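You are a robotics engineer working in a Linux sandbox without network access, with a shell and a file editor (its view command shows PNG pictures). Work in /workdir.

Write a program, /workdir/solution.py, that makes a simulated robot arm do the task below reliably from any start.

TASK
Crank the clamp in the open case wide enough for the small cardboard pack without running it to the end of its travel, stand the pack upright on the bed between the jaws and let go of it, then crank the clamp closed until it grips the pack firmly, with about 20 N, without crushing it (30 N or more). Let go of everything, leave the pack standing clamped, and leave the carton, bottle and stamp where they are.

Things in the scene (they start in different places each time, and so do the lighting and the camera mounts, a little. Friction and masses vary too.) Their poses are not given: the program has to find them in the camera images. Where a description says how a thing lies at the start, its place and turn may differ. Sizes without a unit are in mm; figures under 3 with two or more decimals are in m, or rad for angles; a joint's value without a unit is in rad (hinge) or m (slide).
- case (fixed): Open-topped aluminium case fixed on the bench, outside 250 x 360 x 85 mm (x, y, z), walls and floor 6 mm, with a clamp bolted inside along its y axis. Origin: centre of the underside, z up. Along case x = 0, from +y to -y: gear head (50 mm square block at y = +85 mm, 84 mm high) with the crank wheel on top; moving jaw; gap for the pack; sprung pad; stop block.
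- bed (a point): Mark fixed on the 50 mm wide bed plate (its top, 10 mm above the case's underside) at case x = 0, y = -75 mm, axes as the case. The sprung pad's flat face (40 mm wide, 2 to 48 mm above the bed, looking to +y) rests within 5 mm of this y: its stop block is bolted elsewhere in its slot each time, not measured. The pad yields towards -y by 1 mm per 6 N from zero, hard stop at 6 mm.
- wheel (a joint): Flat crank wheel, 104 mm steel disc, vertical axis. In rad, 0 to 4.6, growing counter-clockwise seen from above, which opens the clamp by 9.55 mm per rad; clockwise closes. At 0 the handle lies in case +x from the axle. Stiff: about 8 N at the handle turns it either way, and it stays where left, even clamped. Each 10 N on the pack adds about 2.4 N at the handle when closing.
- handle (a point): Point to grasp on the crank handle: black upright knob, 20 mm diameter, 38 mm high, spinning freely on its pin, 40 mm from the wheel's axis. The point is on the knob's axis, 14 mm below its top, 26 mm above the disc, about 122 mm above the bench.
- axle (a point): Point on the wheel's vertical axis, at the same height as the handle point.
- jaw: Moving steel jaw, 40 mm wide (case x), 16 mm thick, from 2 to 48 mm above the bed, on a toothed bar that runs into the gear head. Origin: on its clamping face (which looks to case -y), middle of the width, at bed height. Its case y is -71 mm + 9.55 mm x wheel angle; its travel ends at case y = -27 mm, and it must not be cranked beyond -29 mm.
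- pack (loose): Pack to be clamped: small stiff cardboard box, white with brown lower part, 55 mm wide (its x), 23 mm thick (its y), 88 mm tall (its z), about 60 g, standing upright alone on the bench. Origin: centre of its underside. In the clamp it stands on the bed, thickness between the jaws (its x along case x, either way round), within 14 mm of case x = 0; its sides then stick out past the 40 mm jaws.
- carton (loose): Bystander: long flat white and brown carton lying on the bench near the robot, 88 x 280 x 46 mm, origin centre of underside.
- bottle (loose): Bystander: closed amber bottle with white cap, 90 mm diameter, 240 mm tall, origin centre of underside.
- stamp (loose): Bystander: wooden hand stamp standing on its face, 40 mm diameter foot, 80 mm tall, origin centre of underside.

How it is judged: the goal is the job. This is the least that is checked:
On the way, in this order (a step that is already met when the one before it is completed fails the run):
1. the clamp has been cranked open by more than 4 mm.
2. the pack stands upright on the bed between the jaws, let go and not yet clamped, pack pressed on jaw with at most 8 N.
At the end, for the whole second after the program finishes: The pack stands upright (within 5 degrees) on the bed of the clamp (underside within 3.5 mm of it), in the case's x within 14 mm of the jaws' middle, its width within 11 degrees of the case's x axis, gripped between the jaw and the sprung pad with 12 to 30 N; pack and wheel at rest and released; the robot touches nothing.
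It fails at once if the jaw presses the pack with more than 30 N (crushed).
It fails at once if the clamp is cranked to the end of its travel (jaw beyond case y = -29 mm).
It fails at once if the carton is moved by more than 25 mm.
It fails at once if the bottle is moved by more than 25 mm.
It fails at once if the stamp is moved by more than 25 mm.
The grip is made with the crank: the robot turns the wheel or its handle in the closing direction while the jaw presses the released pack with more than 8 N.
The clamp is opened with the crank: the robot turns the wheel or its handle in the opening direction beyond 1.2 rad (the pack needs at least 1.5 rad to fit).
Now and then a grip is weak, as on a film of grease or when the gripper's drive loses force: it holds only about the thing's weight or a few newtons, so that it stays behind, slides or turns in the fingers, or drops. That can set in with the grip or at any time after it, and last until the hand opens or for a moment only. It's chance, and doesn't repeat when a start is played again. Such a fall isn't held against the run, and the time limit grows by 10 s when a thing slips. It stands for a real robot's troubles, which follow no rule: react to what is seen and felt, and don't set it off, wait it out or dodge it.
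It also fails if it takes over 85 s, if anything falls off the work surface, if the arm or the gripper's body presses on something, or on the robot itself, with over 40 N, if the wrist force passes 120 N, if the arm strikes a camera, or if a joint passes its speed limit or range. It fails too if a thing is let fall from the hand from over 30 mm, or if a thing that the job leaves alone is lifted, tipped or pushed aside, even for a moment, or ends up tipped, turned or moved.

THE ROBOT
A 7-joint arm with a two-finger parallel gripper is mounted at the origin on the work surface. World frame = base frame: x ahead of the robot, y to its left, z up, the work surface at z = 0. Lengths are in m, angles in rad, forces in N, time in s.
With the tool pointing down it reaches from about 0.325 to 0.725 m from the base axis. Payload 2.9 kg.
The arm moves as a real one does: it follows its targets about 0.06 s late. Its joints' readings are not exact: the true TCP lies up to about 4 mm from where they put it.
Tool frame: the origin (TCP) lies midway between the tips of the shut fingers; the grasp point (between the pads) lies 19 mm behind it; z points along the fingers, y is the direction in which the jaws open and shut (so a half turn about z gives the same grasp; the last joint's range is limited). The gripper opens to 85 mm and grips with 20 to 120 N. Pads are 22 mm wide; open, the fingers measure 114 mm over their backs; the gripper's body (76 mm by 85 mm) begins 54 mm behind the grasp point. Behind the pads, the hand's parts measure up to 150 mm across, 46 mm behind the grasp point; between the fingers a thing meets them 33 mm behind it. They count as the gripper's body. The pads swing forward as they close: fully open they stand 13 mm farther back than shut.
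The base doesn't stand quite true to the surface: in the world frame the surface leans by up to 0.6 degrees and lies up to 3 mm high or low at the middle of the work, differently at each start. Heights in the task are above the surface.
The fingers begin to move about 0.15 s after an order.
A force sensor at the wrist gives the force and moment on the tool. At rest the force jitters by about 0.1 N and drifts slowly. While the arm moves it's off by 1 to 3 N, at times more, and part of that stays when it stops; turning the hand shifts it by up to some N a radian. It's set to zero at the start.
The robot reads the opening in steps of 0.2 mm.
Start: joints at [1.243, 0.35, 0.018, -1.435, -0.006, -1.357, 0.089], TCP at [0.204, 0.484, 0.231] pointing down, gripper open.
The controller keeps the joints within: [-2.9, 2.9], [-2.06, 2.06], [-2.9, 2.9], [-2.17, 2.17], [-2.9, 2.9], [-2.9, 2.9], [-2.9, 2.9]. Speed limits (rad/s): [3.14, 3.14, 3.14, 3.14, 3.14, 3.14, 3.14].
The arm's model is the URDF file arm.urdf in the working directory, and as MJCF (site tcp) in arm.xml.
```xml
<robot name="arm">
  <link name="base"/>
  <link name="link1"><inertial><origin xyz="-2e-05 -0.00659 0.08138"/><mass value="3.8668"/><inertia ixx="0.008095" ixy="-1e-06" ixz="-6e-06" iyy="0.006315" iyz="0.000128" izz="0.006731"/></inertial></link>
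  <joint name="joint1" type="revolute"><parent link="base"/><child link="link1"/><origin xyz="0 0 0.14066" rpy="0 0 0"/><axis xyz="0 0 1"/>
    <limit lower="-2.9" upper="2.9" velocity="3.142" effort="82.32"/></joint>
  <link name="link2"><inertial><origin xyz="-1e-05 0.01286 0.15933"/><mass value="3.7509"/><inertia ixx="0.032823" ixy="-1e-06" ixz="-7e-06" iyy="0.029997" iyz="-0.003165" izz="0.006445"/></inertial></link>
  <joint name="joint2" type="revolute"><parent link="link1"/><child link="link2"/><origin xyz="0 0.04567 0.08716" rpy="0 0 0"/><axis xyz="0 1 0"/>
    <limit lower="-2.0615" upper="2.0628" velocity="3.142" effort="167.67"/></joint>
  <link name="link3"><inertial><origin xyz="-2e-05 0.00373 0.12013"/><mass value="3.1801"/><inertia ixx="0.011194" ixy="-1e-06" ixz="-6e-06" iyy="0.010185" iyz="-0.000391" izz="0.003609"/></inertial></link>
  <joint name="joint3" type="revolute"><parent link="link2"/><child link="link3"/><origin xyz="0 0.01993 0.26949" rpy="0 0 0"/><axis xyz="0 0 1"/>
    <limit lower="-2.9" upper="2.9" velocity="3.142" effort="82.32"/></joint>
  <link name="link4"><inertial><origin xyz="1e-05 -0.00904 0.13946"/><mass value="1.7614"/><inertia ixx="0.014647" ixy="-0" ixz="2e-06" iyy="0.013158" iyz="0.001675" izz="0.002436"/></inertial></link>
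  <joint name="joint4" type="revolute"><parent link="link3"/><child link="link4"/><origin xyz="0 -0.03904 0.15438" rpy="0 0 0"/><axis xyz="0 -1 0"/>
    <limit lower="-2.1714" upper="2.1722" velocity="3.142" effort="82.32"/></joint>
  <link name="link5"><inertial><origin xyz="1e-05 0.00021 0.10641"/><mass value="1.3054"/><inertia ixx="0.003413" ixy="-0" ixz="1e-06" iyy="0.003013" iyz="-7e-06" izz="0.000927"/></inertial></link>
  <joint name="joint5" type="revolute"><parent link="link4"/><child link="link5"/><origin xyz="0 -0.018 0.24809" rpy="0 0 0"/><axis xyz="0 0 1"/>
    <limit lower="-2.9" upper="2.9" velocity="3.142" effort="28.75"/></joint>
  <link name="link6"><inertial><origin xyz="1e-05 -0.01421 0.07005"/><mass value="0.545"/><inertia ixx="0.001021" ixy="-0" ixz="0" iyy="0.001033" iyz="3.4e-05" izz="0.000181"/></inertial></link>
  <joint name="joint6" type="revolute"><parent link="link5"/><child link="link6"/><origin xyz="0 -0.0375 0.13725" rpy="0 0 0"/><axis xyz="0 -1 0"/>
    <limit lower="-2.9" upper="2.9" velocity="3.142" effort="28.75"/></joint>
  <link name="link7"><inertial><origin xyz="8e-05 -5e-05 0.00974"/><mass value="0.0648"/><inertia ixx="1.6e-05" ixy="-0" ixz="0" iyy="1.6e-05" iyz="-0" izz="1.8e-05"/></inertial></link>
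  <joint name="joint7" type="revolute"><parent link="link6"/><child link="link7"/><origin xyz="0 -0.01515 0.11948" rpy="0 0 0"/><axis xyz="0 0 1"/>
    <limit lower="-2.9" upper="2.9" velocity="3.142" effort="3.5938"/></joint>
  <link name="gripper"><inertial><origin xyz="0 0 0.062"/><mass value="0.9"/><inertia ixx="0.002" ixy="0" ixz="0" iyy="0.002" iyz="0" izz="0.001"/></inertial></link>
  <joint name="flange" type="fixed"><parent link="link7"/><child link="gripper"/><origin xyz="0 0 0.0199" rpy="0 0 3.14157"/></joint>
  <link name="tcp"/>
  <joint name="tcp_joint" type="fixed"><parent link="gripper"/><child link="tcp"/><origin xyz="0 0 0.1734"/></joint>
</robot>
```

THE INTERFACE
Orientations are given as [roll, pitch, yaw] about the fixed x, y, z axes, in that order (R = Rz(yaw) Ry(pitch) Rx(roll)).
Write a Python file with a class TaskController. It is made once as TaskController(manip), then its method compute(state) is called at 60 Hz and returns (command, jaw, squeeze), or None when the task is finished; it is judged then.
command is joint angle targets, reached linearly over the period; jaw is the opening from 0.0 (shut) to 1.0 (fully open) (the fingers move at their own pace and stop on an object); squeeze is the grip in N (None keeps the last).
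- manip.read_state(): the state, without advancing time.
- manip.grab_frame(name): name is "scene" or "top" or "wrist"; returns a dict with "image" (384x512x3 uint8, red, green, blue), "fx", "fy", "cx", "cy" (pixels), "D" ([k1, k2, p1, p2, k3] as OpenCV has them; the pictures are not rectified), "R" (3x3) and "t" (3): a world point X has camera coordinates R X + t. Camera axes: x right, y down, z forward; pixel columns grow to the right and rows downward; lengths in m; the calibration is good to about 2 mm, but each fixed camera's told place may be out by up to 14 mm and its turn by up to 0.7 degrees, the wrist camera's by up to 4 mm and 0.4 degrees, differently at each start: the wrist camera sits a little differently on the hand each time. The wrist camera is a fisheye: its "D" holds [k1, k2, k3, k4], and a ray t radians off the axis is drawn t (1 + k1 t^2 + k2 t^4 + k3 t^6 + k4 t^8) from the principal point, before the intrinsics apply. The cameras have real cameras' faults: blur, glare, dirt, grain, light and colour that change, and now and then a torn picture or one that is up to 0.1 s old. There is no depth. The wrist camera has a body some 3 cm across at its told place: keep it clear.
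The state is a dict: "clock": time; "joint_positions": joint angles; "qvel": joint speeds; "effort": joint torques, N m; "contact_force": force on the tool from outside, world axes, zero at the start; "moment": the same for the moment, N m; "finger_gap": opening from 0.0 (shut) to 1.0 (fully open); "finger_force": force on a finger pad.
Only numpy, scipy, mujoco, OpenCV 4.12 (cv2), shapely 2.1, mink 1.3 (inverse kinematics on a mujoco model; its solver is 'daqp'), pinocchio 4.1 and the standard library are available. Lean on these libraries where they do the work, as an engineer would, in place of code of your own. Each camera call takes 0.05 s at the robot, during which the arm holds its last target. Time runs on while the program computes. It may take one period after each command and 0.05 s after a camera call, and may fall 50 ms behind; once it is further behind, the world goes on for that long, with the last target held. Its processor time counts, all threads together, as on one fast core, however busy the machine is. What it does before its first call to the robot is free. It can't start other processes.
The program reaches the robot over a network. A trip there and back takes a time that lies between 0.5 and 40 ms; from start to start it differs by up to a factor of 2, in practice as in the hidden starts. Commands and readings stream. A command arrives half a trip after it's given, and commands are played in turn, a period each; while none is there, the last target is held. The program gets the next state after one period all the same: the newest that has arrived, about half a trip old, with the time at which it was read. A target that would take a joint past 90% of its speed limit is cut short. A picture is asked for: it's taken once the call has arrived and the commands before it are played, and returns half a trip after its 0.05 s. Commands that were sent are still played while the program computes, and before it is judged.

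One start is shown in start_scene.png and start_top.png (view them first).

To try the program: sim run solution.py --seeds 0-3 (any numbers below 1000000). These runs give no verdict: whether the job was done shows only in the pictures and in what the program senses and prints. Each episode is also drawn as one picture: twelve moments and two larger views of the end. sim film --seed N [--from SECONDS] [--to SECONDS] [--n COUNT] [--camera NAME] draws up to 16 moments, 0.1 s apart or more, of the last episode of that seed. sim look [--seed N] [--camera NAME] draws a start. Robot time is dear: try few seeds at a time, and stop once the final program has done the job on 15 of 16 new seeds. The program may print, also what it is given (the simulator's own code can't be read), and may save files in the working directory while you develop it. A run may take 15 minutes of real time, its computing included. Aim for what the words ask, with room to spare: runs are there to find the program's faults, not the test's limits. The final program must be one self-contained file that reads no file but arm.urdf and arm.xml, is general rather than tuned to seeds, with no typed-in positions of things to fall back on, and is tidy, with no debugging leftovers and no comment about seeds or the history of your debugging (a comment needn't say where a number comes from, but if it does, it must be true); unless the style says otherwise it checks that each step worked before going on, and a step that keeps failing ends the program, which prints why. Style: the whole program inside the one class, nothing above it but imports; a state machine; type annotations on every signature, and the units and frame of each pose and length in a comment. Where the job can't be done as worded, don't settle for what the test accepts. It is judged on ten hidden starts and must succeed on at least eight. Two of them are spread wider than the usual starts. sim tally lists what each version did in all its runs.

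View /workdir/start_scene.png

View /workdir/start_top.png

```bash
cd /workdir; ls -la; cat arm.xml; sim --help; nproc; python -V
```

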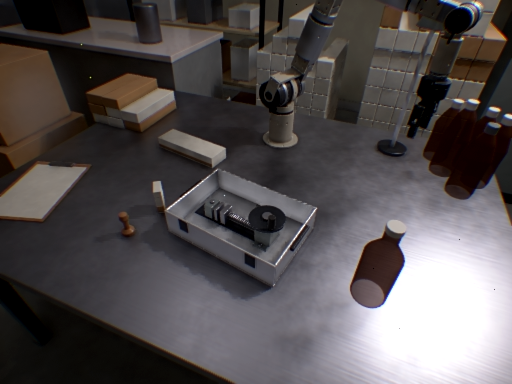

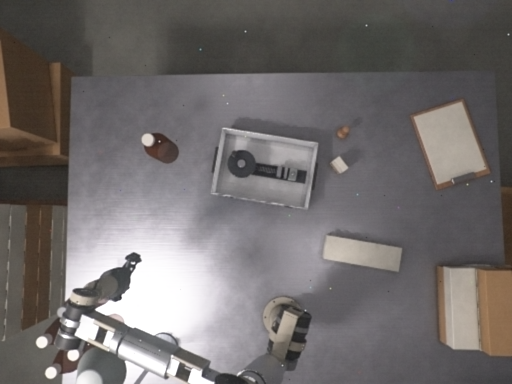

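```text
total 448
drwxr-xr-x  3 agent agent   4096 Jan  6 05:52 .
drwxr-xr-x 23 root  root    4096 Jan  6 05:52 ..
-rw-r--r--  1 agent agent   3473 Jan  1  1970 arm.urdf
-rw-r--r--  1 agent agent   2418 Jan  1  1970 arm.xml
drwxr-xr-x  2 agent agent   4096 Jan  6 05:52 pics
-rw-r--r--  1 agent agent 223977 Jan  1  1970 start_scene.png
-rw-r--r--  1 agent agent 211859 Jan  1  1970 start_top.png
<mujoco model="arm">
  <compiler angle="radian" eulerseq="XYZ"/>
  <worldbody>
    <body name="link1" pos="0 0 0.14066" euler="0 0 0">
      <joint name="joint1" axis="0 0 1" range="-2.9 2.9" armature="0.444"/>
      <inertial pos="-2e-05 -0.00659 0.08138" mass="3.8668" fullinertia="0.008095 0.006315 0.006731 -1e-06 -6e-06 0.000128"/>
      <body name="link2" pos="0 0.04567 0.08716" euler="0 0 0">
        <joint name="joint2" axis="0 1 0" range="-2.0615 2.0628" armature="0.883"/>
        <inertial pos="-1e-05 0.01286 0.15933" mass="3.7509" fullinertia="0.032823 0.029997 0.006445 -1e-06 -7e-06 -0.003165"/>
        <body name="link3" pos="0 0.01993 0.26949" euler="0 0 0">
          <joint name="joint3" axis="0 0 1" range="-2.9 2.9" armature="0.227"/>
          <inertial pos="-2e-05 0.00373 0.12013" mass="3.1801" fullinertia="0.011194 0.010185 0.003609 -1e-06 -6e-06 -0.000391"/>
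          <body name="link4" pos="0 -0.03904 0.15438" euler="0 0 0">
            <joint name="joint4" axis="0 -1 0" range="-2.1714 2.1722" armature="0.268"/>
            <inertial pos="1e-05 -0.00904 0.13946" mass="1.7614" fullinertia="0.014647 0.013158 0.002436 -0 2e-06 0.001675"/>
            <body name="link5" pos="0 -0.018 0.24809" euler="0 0 0">
              <joint name="joint5" axis="0 0 1" range="-2.9 2.9" armature="0.0389"/>
              <inertial pos="1e-05 0.00021 0.10641" mass="1.3054" fullinertia="0.003413 0.003013 0.000927 -0 1e-06 -7e-06"/>
              <body name="link6" pos="0 -0.0375 0.13725" euler="0 0 0">
                <joint name="joint6" axis="0 -1 0" range="-2.9 2.9" armature="0.0378"/>
                <inertial pos="1e-05 -0.01421 0.07005" mass="0.545" fullinertia="0.001021 0.001033 0.000181 -0 0 3.4e-05"/>
                <body name="link7" pos="0 -0.01515 0.11948" euler="0 0 0">
                  <joint name="joint7" axis="0 0 1" range="-2.9 2.9" armature="0.00314"/>
                  <inertial pos="8e-05 -5e-05 0.00974" mass="0.0648" fullinertia="1.6e-05 1.6e-05 1.8e-05 -0 0 -0"/>
                  <body name="gripper" pos="0 0 0.0199" euler="0 0 3.14157">
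                    <inertial pos="0 0 0.062" mass="0.9" diaginertia="0.002 0.002 0.001"/>
                    <site name="tcp" pos="0 0 0.1734"/>
                  </body>
                </body>
              </body>
            </body>
          </body>
        </body>
      </body>
    </body>
  </worldbody>
</mujoco>usage: sim [-h] {run,look,film,tally} ...

positional arguments:
  {run,look,film,tally}

options:
  -h, --help            show this help message and exit
4
Python 3.13.15
```

```bash
cd /workdir; for c in run look film tally; do sim $c --help; done; ls pics; python -c "
import cv2
for n,b in (('scene',(110,150,340,310)),('top',(190,100,380,230))):
    im=cv2.imread(f'start_{n}.png'); x0,y0,x1,y1=b
    cv2.imwrite(f'/tmp/{n}.png',cv2.resize(im[y0:y1,x0:x1],None,fx=5,fy=5,interpolation=cv2.INTER_CUBIC))
"; python -c "import matplotlib; print('mpl')"; pip list 2>/dev/null
```

View /tmp/scene.png

View /tmp/top.png

```text
usage: sim run [-h] [--seeds SEEDS] [--film] program

positional arguments:
  program

options:
  -h, --help     show this help message and exit
  --seeds SEEDS
  --film
usage: sim look [-h] [--seed SEED] [--camera CAMERA]

options:
  -h, --help       show this help message and exit
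  --seed SEED
  --camera CAMERA
usage: sim film [-h] [--seed SEED] [--from START] [--to STOP] [--n N]
                [--camera CAMERA]

options:
  -h, --help       show this help message and exit
  --seed SEED
  --from START
  --to STOP
  --n N
  --camera CAMERA
usage: sim tally [-h] [program]

positional arguments:
  program

options:
  -h, --help  show this help message and exit
Traceback (most recent call last):
  File "<string>", line 1, in <module>
    import matplotlib; print('mpl')
    ^^^^^^^^^^^^^^^^^
ModuleNotFoundError: No module named 'matplotlib'
```

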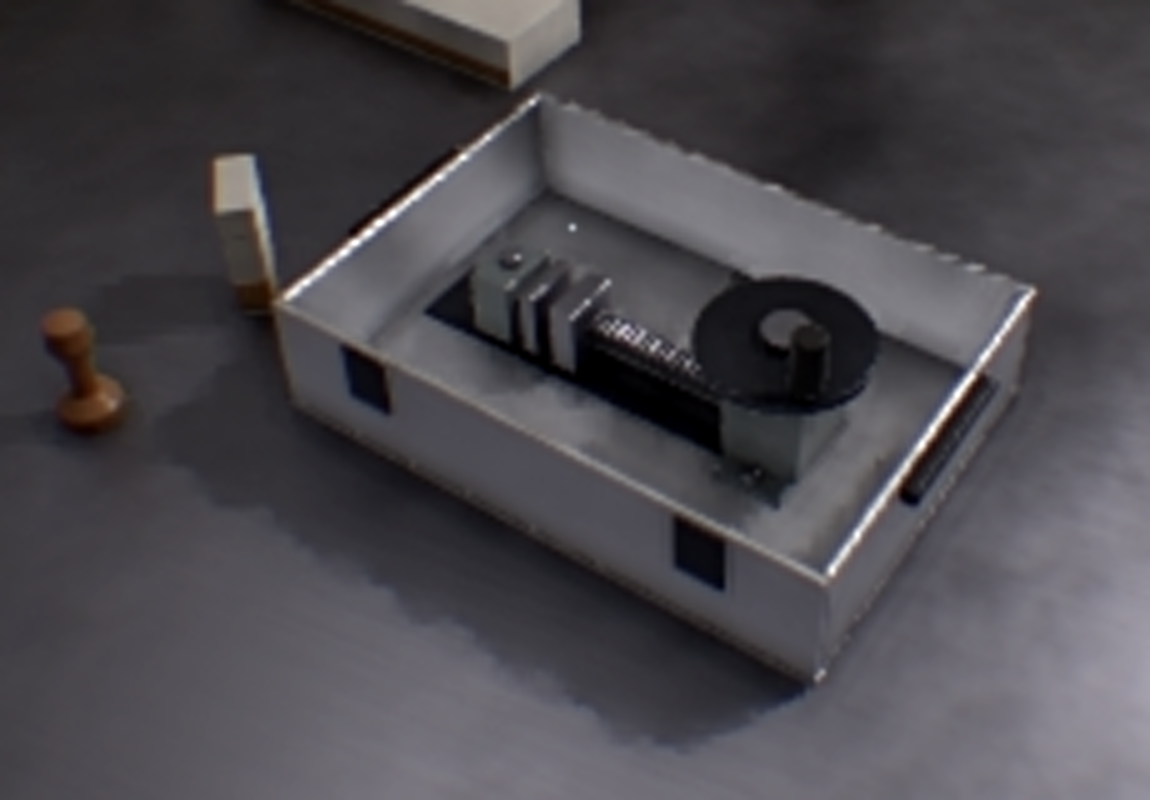

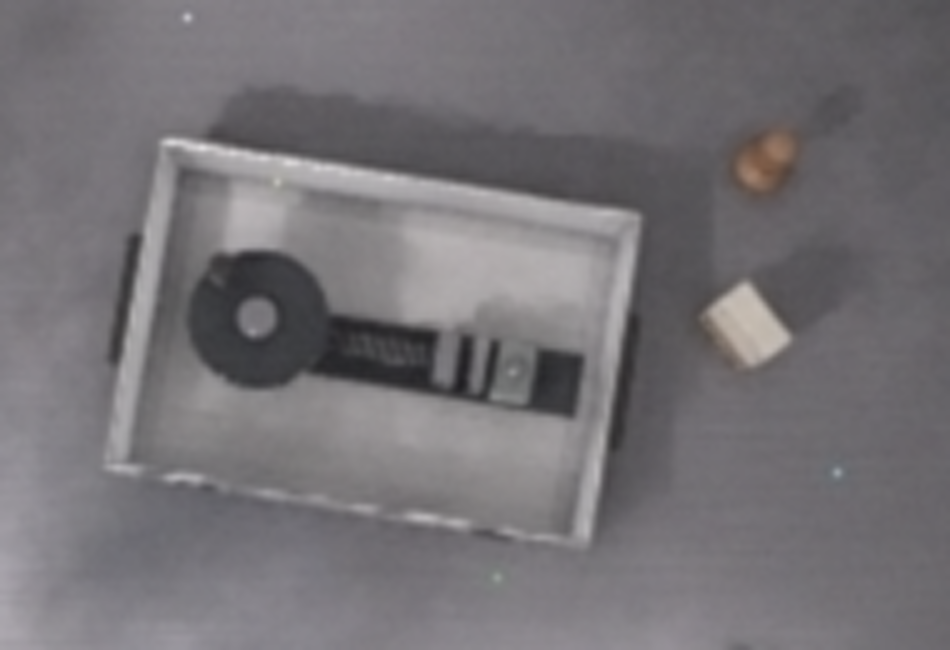

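```bash
cd /workdir; time sim look --seed 1 --camera top; sim look --seed 1 --camera wrist; sim look --seed 1; ls -la pics
```

```text
picture: /workdir/pics/look_1.png
picture: /workdir/pics/look_2.png
picture: /workdir/pics/look_3.png
total 600
drwxr-xr-x 2 agent agent   4096 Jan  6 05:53 .
drwxr-xr-x 3 agent agent   4096 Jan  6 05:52 ..
-rw-r--r-- 1 agent agent 190480 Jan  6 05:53 look_1.png
-rw-r--r-- 1 agent agent 177670 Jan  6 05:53 look_2.png
-rw-r--r-- 1 agent agent 229905 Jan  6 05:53 look_3.png

real	0m3.948s
user	0m0.042s
sys	0m0.007s
```

```bash
cd /workdir; mkdir -p dev/looks; for s in $(seq 0 23); do for c in top scene; do p=$(sim look --seed $s --camera $c | awk '{print $2}'); mv $p dev/looks/${c}_$s.png; done; done; python -c "
import cv2,numpy as np
for c in ('top','scene'):
  for k in range(2):
    ims=[cv2.imread(f'dev/looks/{c}_{s}.png') for s in range(12*k,12*k+12)]
    cv2.imwrite(f'/tmp/{c}{k}.png',np.vstack([np.hstack(ims[i*4:i*4+4]) for i in range(3)]))
"
```

View /tmp/top0.png

View /tmp/top1.png

View /tmp/scene0.png

View /workdir/pics/look_2.png

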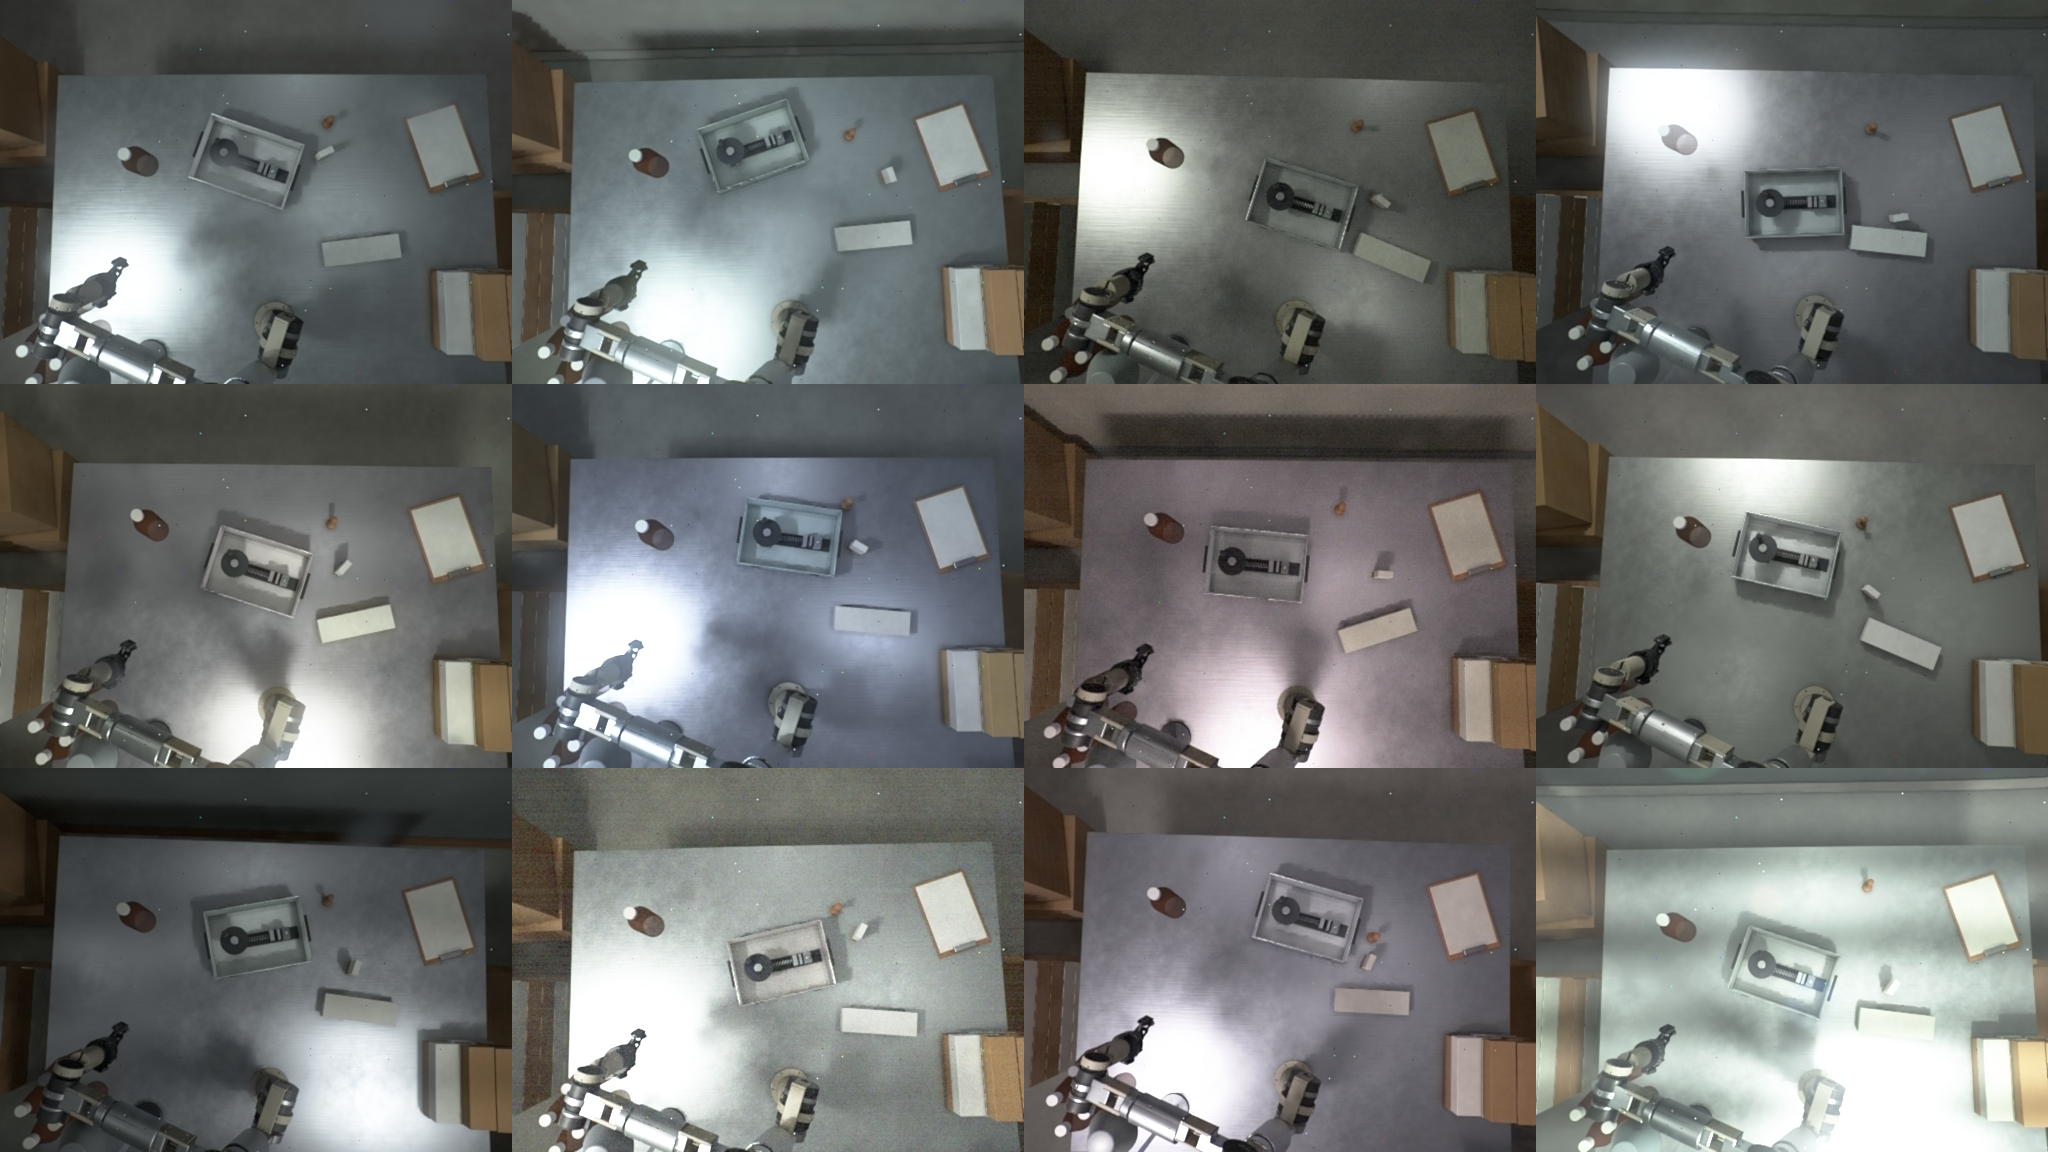

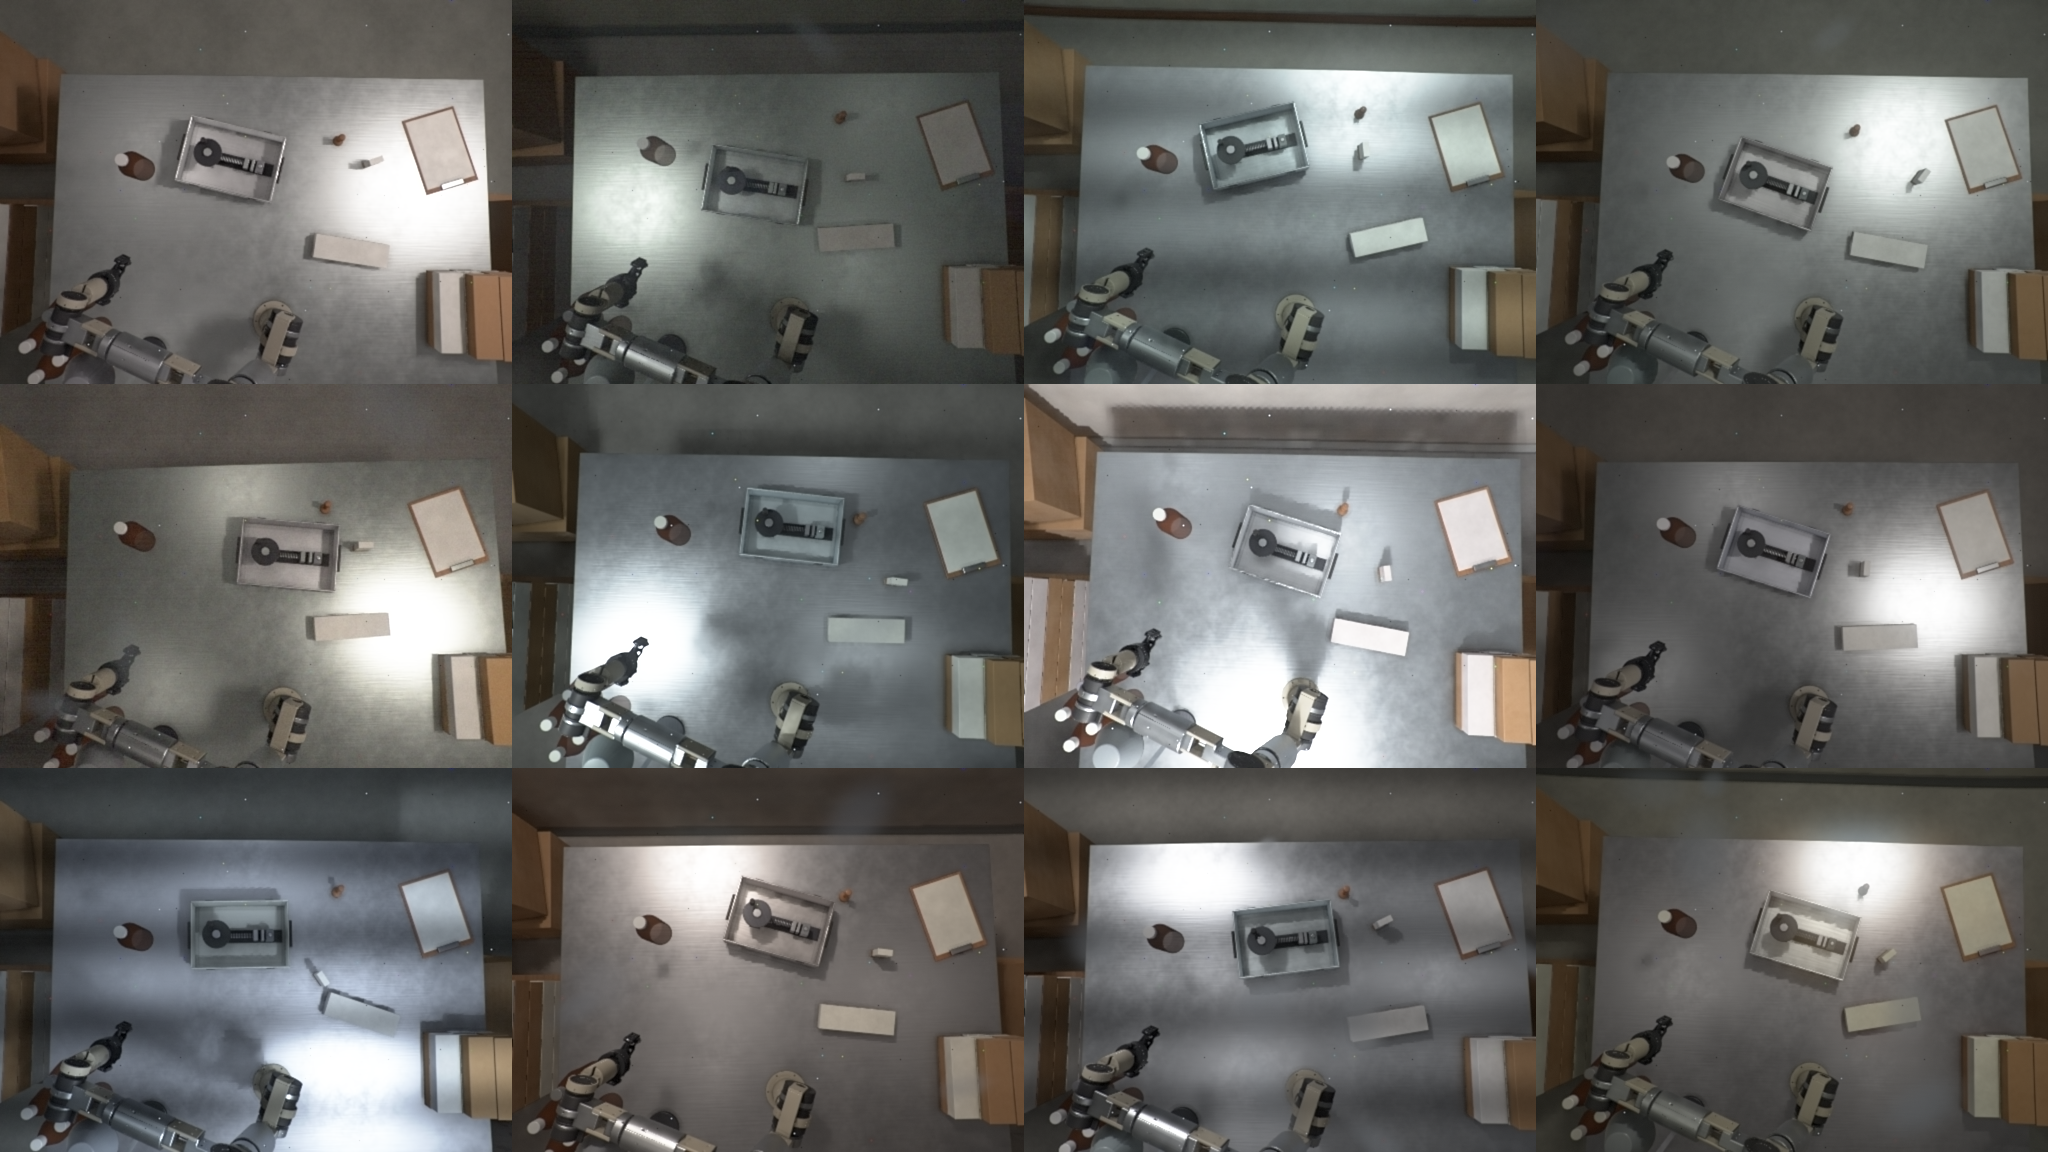

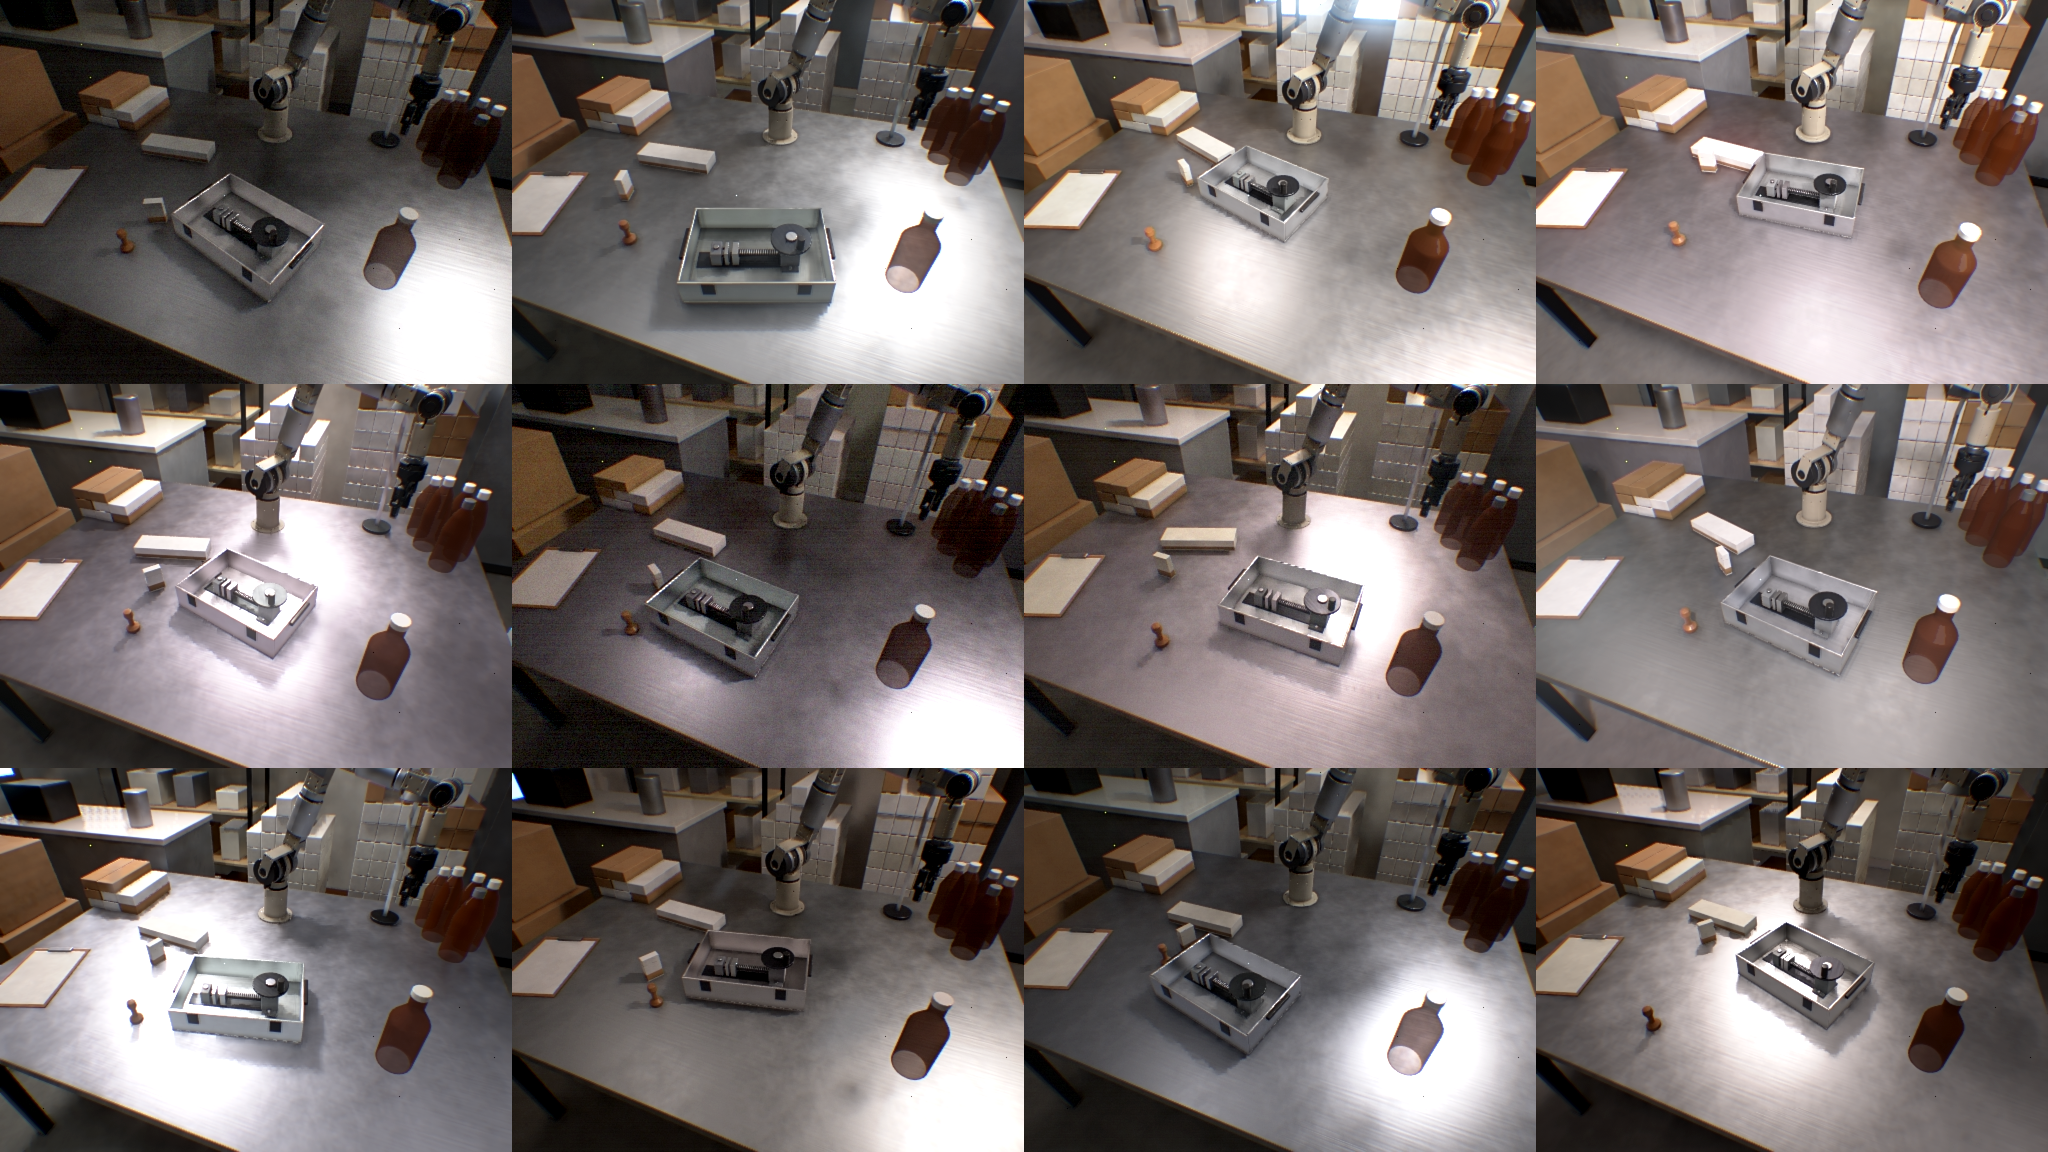

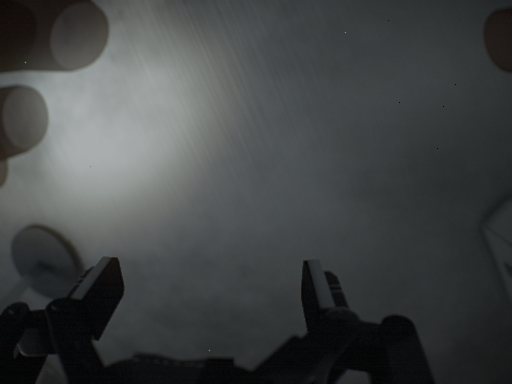

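```bash
cd /workdir; mkdir -p dev/data; cat > dev/probe1.py <<'EOF'
import numpy as np, mujoco, mink, pickle, time
from scipy.spatial.transform import Rotation as Rot
class TaskController:
    def __init__(s, manip):
        s.m=manip; s.model=mujoco.MjModel.from_xml_path('arm.xml'); s.cfg=mink.Configuration(s.model)
        s.task=mink.FrameTask('tcp','site',1.0,1.0); s.post=mink.PostureTask(s.model,[0,0,1e-2,0,1e-2,0,0])
        s.post.set_target(np.zeros(7)); s.st=manip.read_state(); s.q=np.array(s.st['joint_positions']); s.cfg.update(s.q)
        s.frames=[]; s.log=[]; s.jaw=1.0; s.g=s.run()
    def fk(s):
        T=s.cfg.get_transform_frame_to_world('tcp','site').as_matrix(); return T[:3,3].copy(),T[:3,:3].copy()
    def move(s,p,yaw,T):
        p0,R0=s.fk(); R1=Rot.from_euler('xyz',[np.pi,0,yaw]).as_matrix(); rv=Rot.from_matrix(R1@R0.T).as_rotvec()
        n=int(T*60)
        for i in range(1,n+1):
            u=i/n; u=u**3*(10-15*u+6*u*u)
            R=Rot.from_rotvec(rv*u).as_matrix()@R0
            s.task.set_target(mink.SE3.from_rotation_and_translation(mink.SO3.from_matrix(R),p0+(np.array(p)-p0)*u))
            for k in range(2): s.cfg.integrate_inplace(mink.solve_ik(s.cfg,[s.task,s.post],1.0,'daqp',1e-8),1.0)
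            s.q=s.cfg.q.copy(); yield
        for i in range(20): yield
    def snap(s,n):
        f=s.m.grab_frame(n); f['name']=n; f['state']=s.m.read_state(); f['jaw']=s.jaw; s.frames.append(f)
    def run(s):
        for n in ('top','scene','wrist'): s.snap(n); print(n,{k:v for k,v in s.frames[-1].items() if k not in('image','state')})
        print(s.st); p,R=s.fk(); print(p,Rot.from_matrix(R).as_euler('xyz')); y0=Rot.from_matrix(R).as_euler('xyz')[2]
        yb=y0-1.243+0.089
        yield from s.move([0.3,0.35,0.33],y0-0.4,1.0)
        yield from s.move([0.45,0.0,0.30],yb,1.5); s.snap('wrist'); print(s.q)
        for p,dy in (([0.5,0.05,0.2],0),([0.5,0.05,0.2],1.57),([0.5,0.05,0.2],-1.57),([0.5,-0.02,0.17],0),([0.5,-0.22,0.2],0),([0.52,-0.22,0.14],0)):
            yield from s.move(p,yb+dy,1.8); s.snap('wrist')
        for j in (0.6,0.27,0.0):
            s.jaw=j; t0=s.st['clock']
            for i in range(50): yield
            s.snap('wrist')
        s.snap('scene'); s.snap('top')
        pickle.dump((s.frames,s.log),open(f'dev/data/p1.pkl','wb'))
    def compute(s,st):
        s.st=st
        try: next(s.g)
        except StopIteration: return None
        s.log.append((st,s.q.copy(),s.jaw))
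        return s.q,s.jaw,40
EOF
time sim run dev/probe1.py --seeds 0; ls dev/data
```

```text
seed 0: ran (20.92 s)
  peaks (forces smoothed over 0.04 s; joint_speed as a share of its limit): {'wrist_N': 2.7, 'joint_speed': 0.92}
  printed:
    top {'fx': 340.576, 'fy': 340.576, 'cx': 255.5, 'cy': 191.5, 'D': array([-0.05,  0.06,  0.  ,  0.  ,  0.  ]), 'R': array([[-0.01303987, -0.99990594, -0.00425149],
           [-0.99729552,  0.01331316, -0.07227999],
           [ 0.07232979,  0.00329747, -0.99737532]]), 't': array([0.07695261, 0.4937185 , 1.27088933]), 'name': 'top', 'jaw': 1.0}
    scene {'fx': 313.136, 'fy': 312.77600000000007, 'cx': 255.148, 'cy': 190.724, 'D': array([-0.05472,  0.0615 ,  0.0004 ,  0.00075, -0.02051]), 'R': array([[-0.34121507,  0.93980112,  0.0186047 ],
           [ 0.61455549,  0.23801672, -0.75211009],
           [-0.71126214, -0.24519768, -0.65877483]]), 't': array([ 0.07763226, -0.23403785,  1.38571239]), 'name': 'scene', 'jaw': 1.0}
    wrist {'fx': 335.44000000000005, 'fy': 335.20000000000005, 'cx': 255.5, 'cy': 191.5, 'D': array([-0.012,  0.   ,  0.   ,  0.   ]), 'R': array([[ 0.92104762, -0.38940276, -0.00606312],
           [-0.36623433, -0.87133261,  0.32657603],
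           [-0.1324526 , -0.29857156, -0.94515149]]), 't': array([-0.01575965,  0.45562554,  0.54853849]), 'name': 'wrist', 'jaw': 1.0}
    {'clock': 0.0, 'joint_positions': array([ 1.24032230e+00,  3.54713371e-01,  2.23128925e-02, -1.43475862e+00,
           -1.07703695e-03, -1.35567744e+00,  9.07719822e-02]), 'qvel': array([-0.00325369, -0.00125545, -0.00248096,  0.00066515,  0.00102911,
            0.00365916,  0.00046065]), 'effort': array([ -0.40387872, -23.74398772,  -1.20978671,  17.21934391,
            -1.16077174,  -0.08153885,   0.02496884]), 'contact_force': array([0., 0., 0.]), 'moment': array([-0.00358144, -0.00231661, -0.00538705]), 'finger_force': 0.0, 'finger_gap': 0.9994379391100702}
    [0.20184822 0.48522837 0.22817519] [-3.13523722  0.00406663  1.17075534]
    [ 9.81352175e-02  1.51574664e-01 -1.49027276e-13 -1.50770093e+00
     -8.87283078e-14 -1.48231706e+00  8.14025313e-02]
seed 0 drawn, picture: /workdir/pics/film_1_0.png
1 run
p1.pkl

real	0m41.519s
user	0m0.050s
sys	0m0.020s
```

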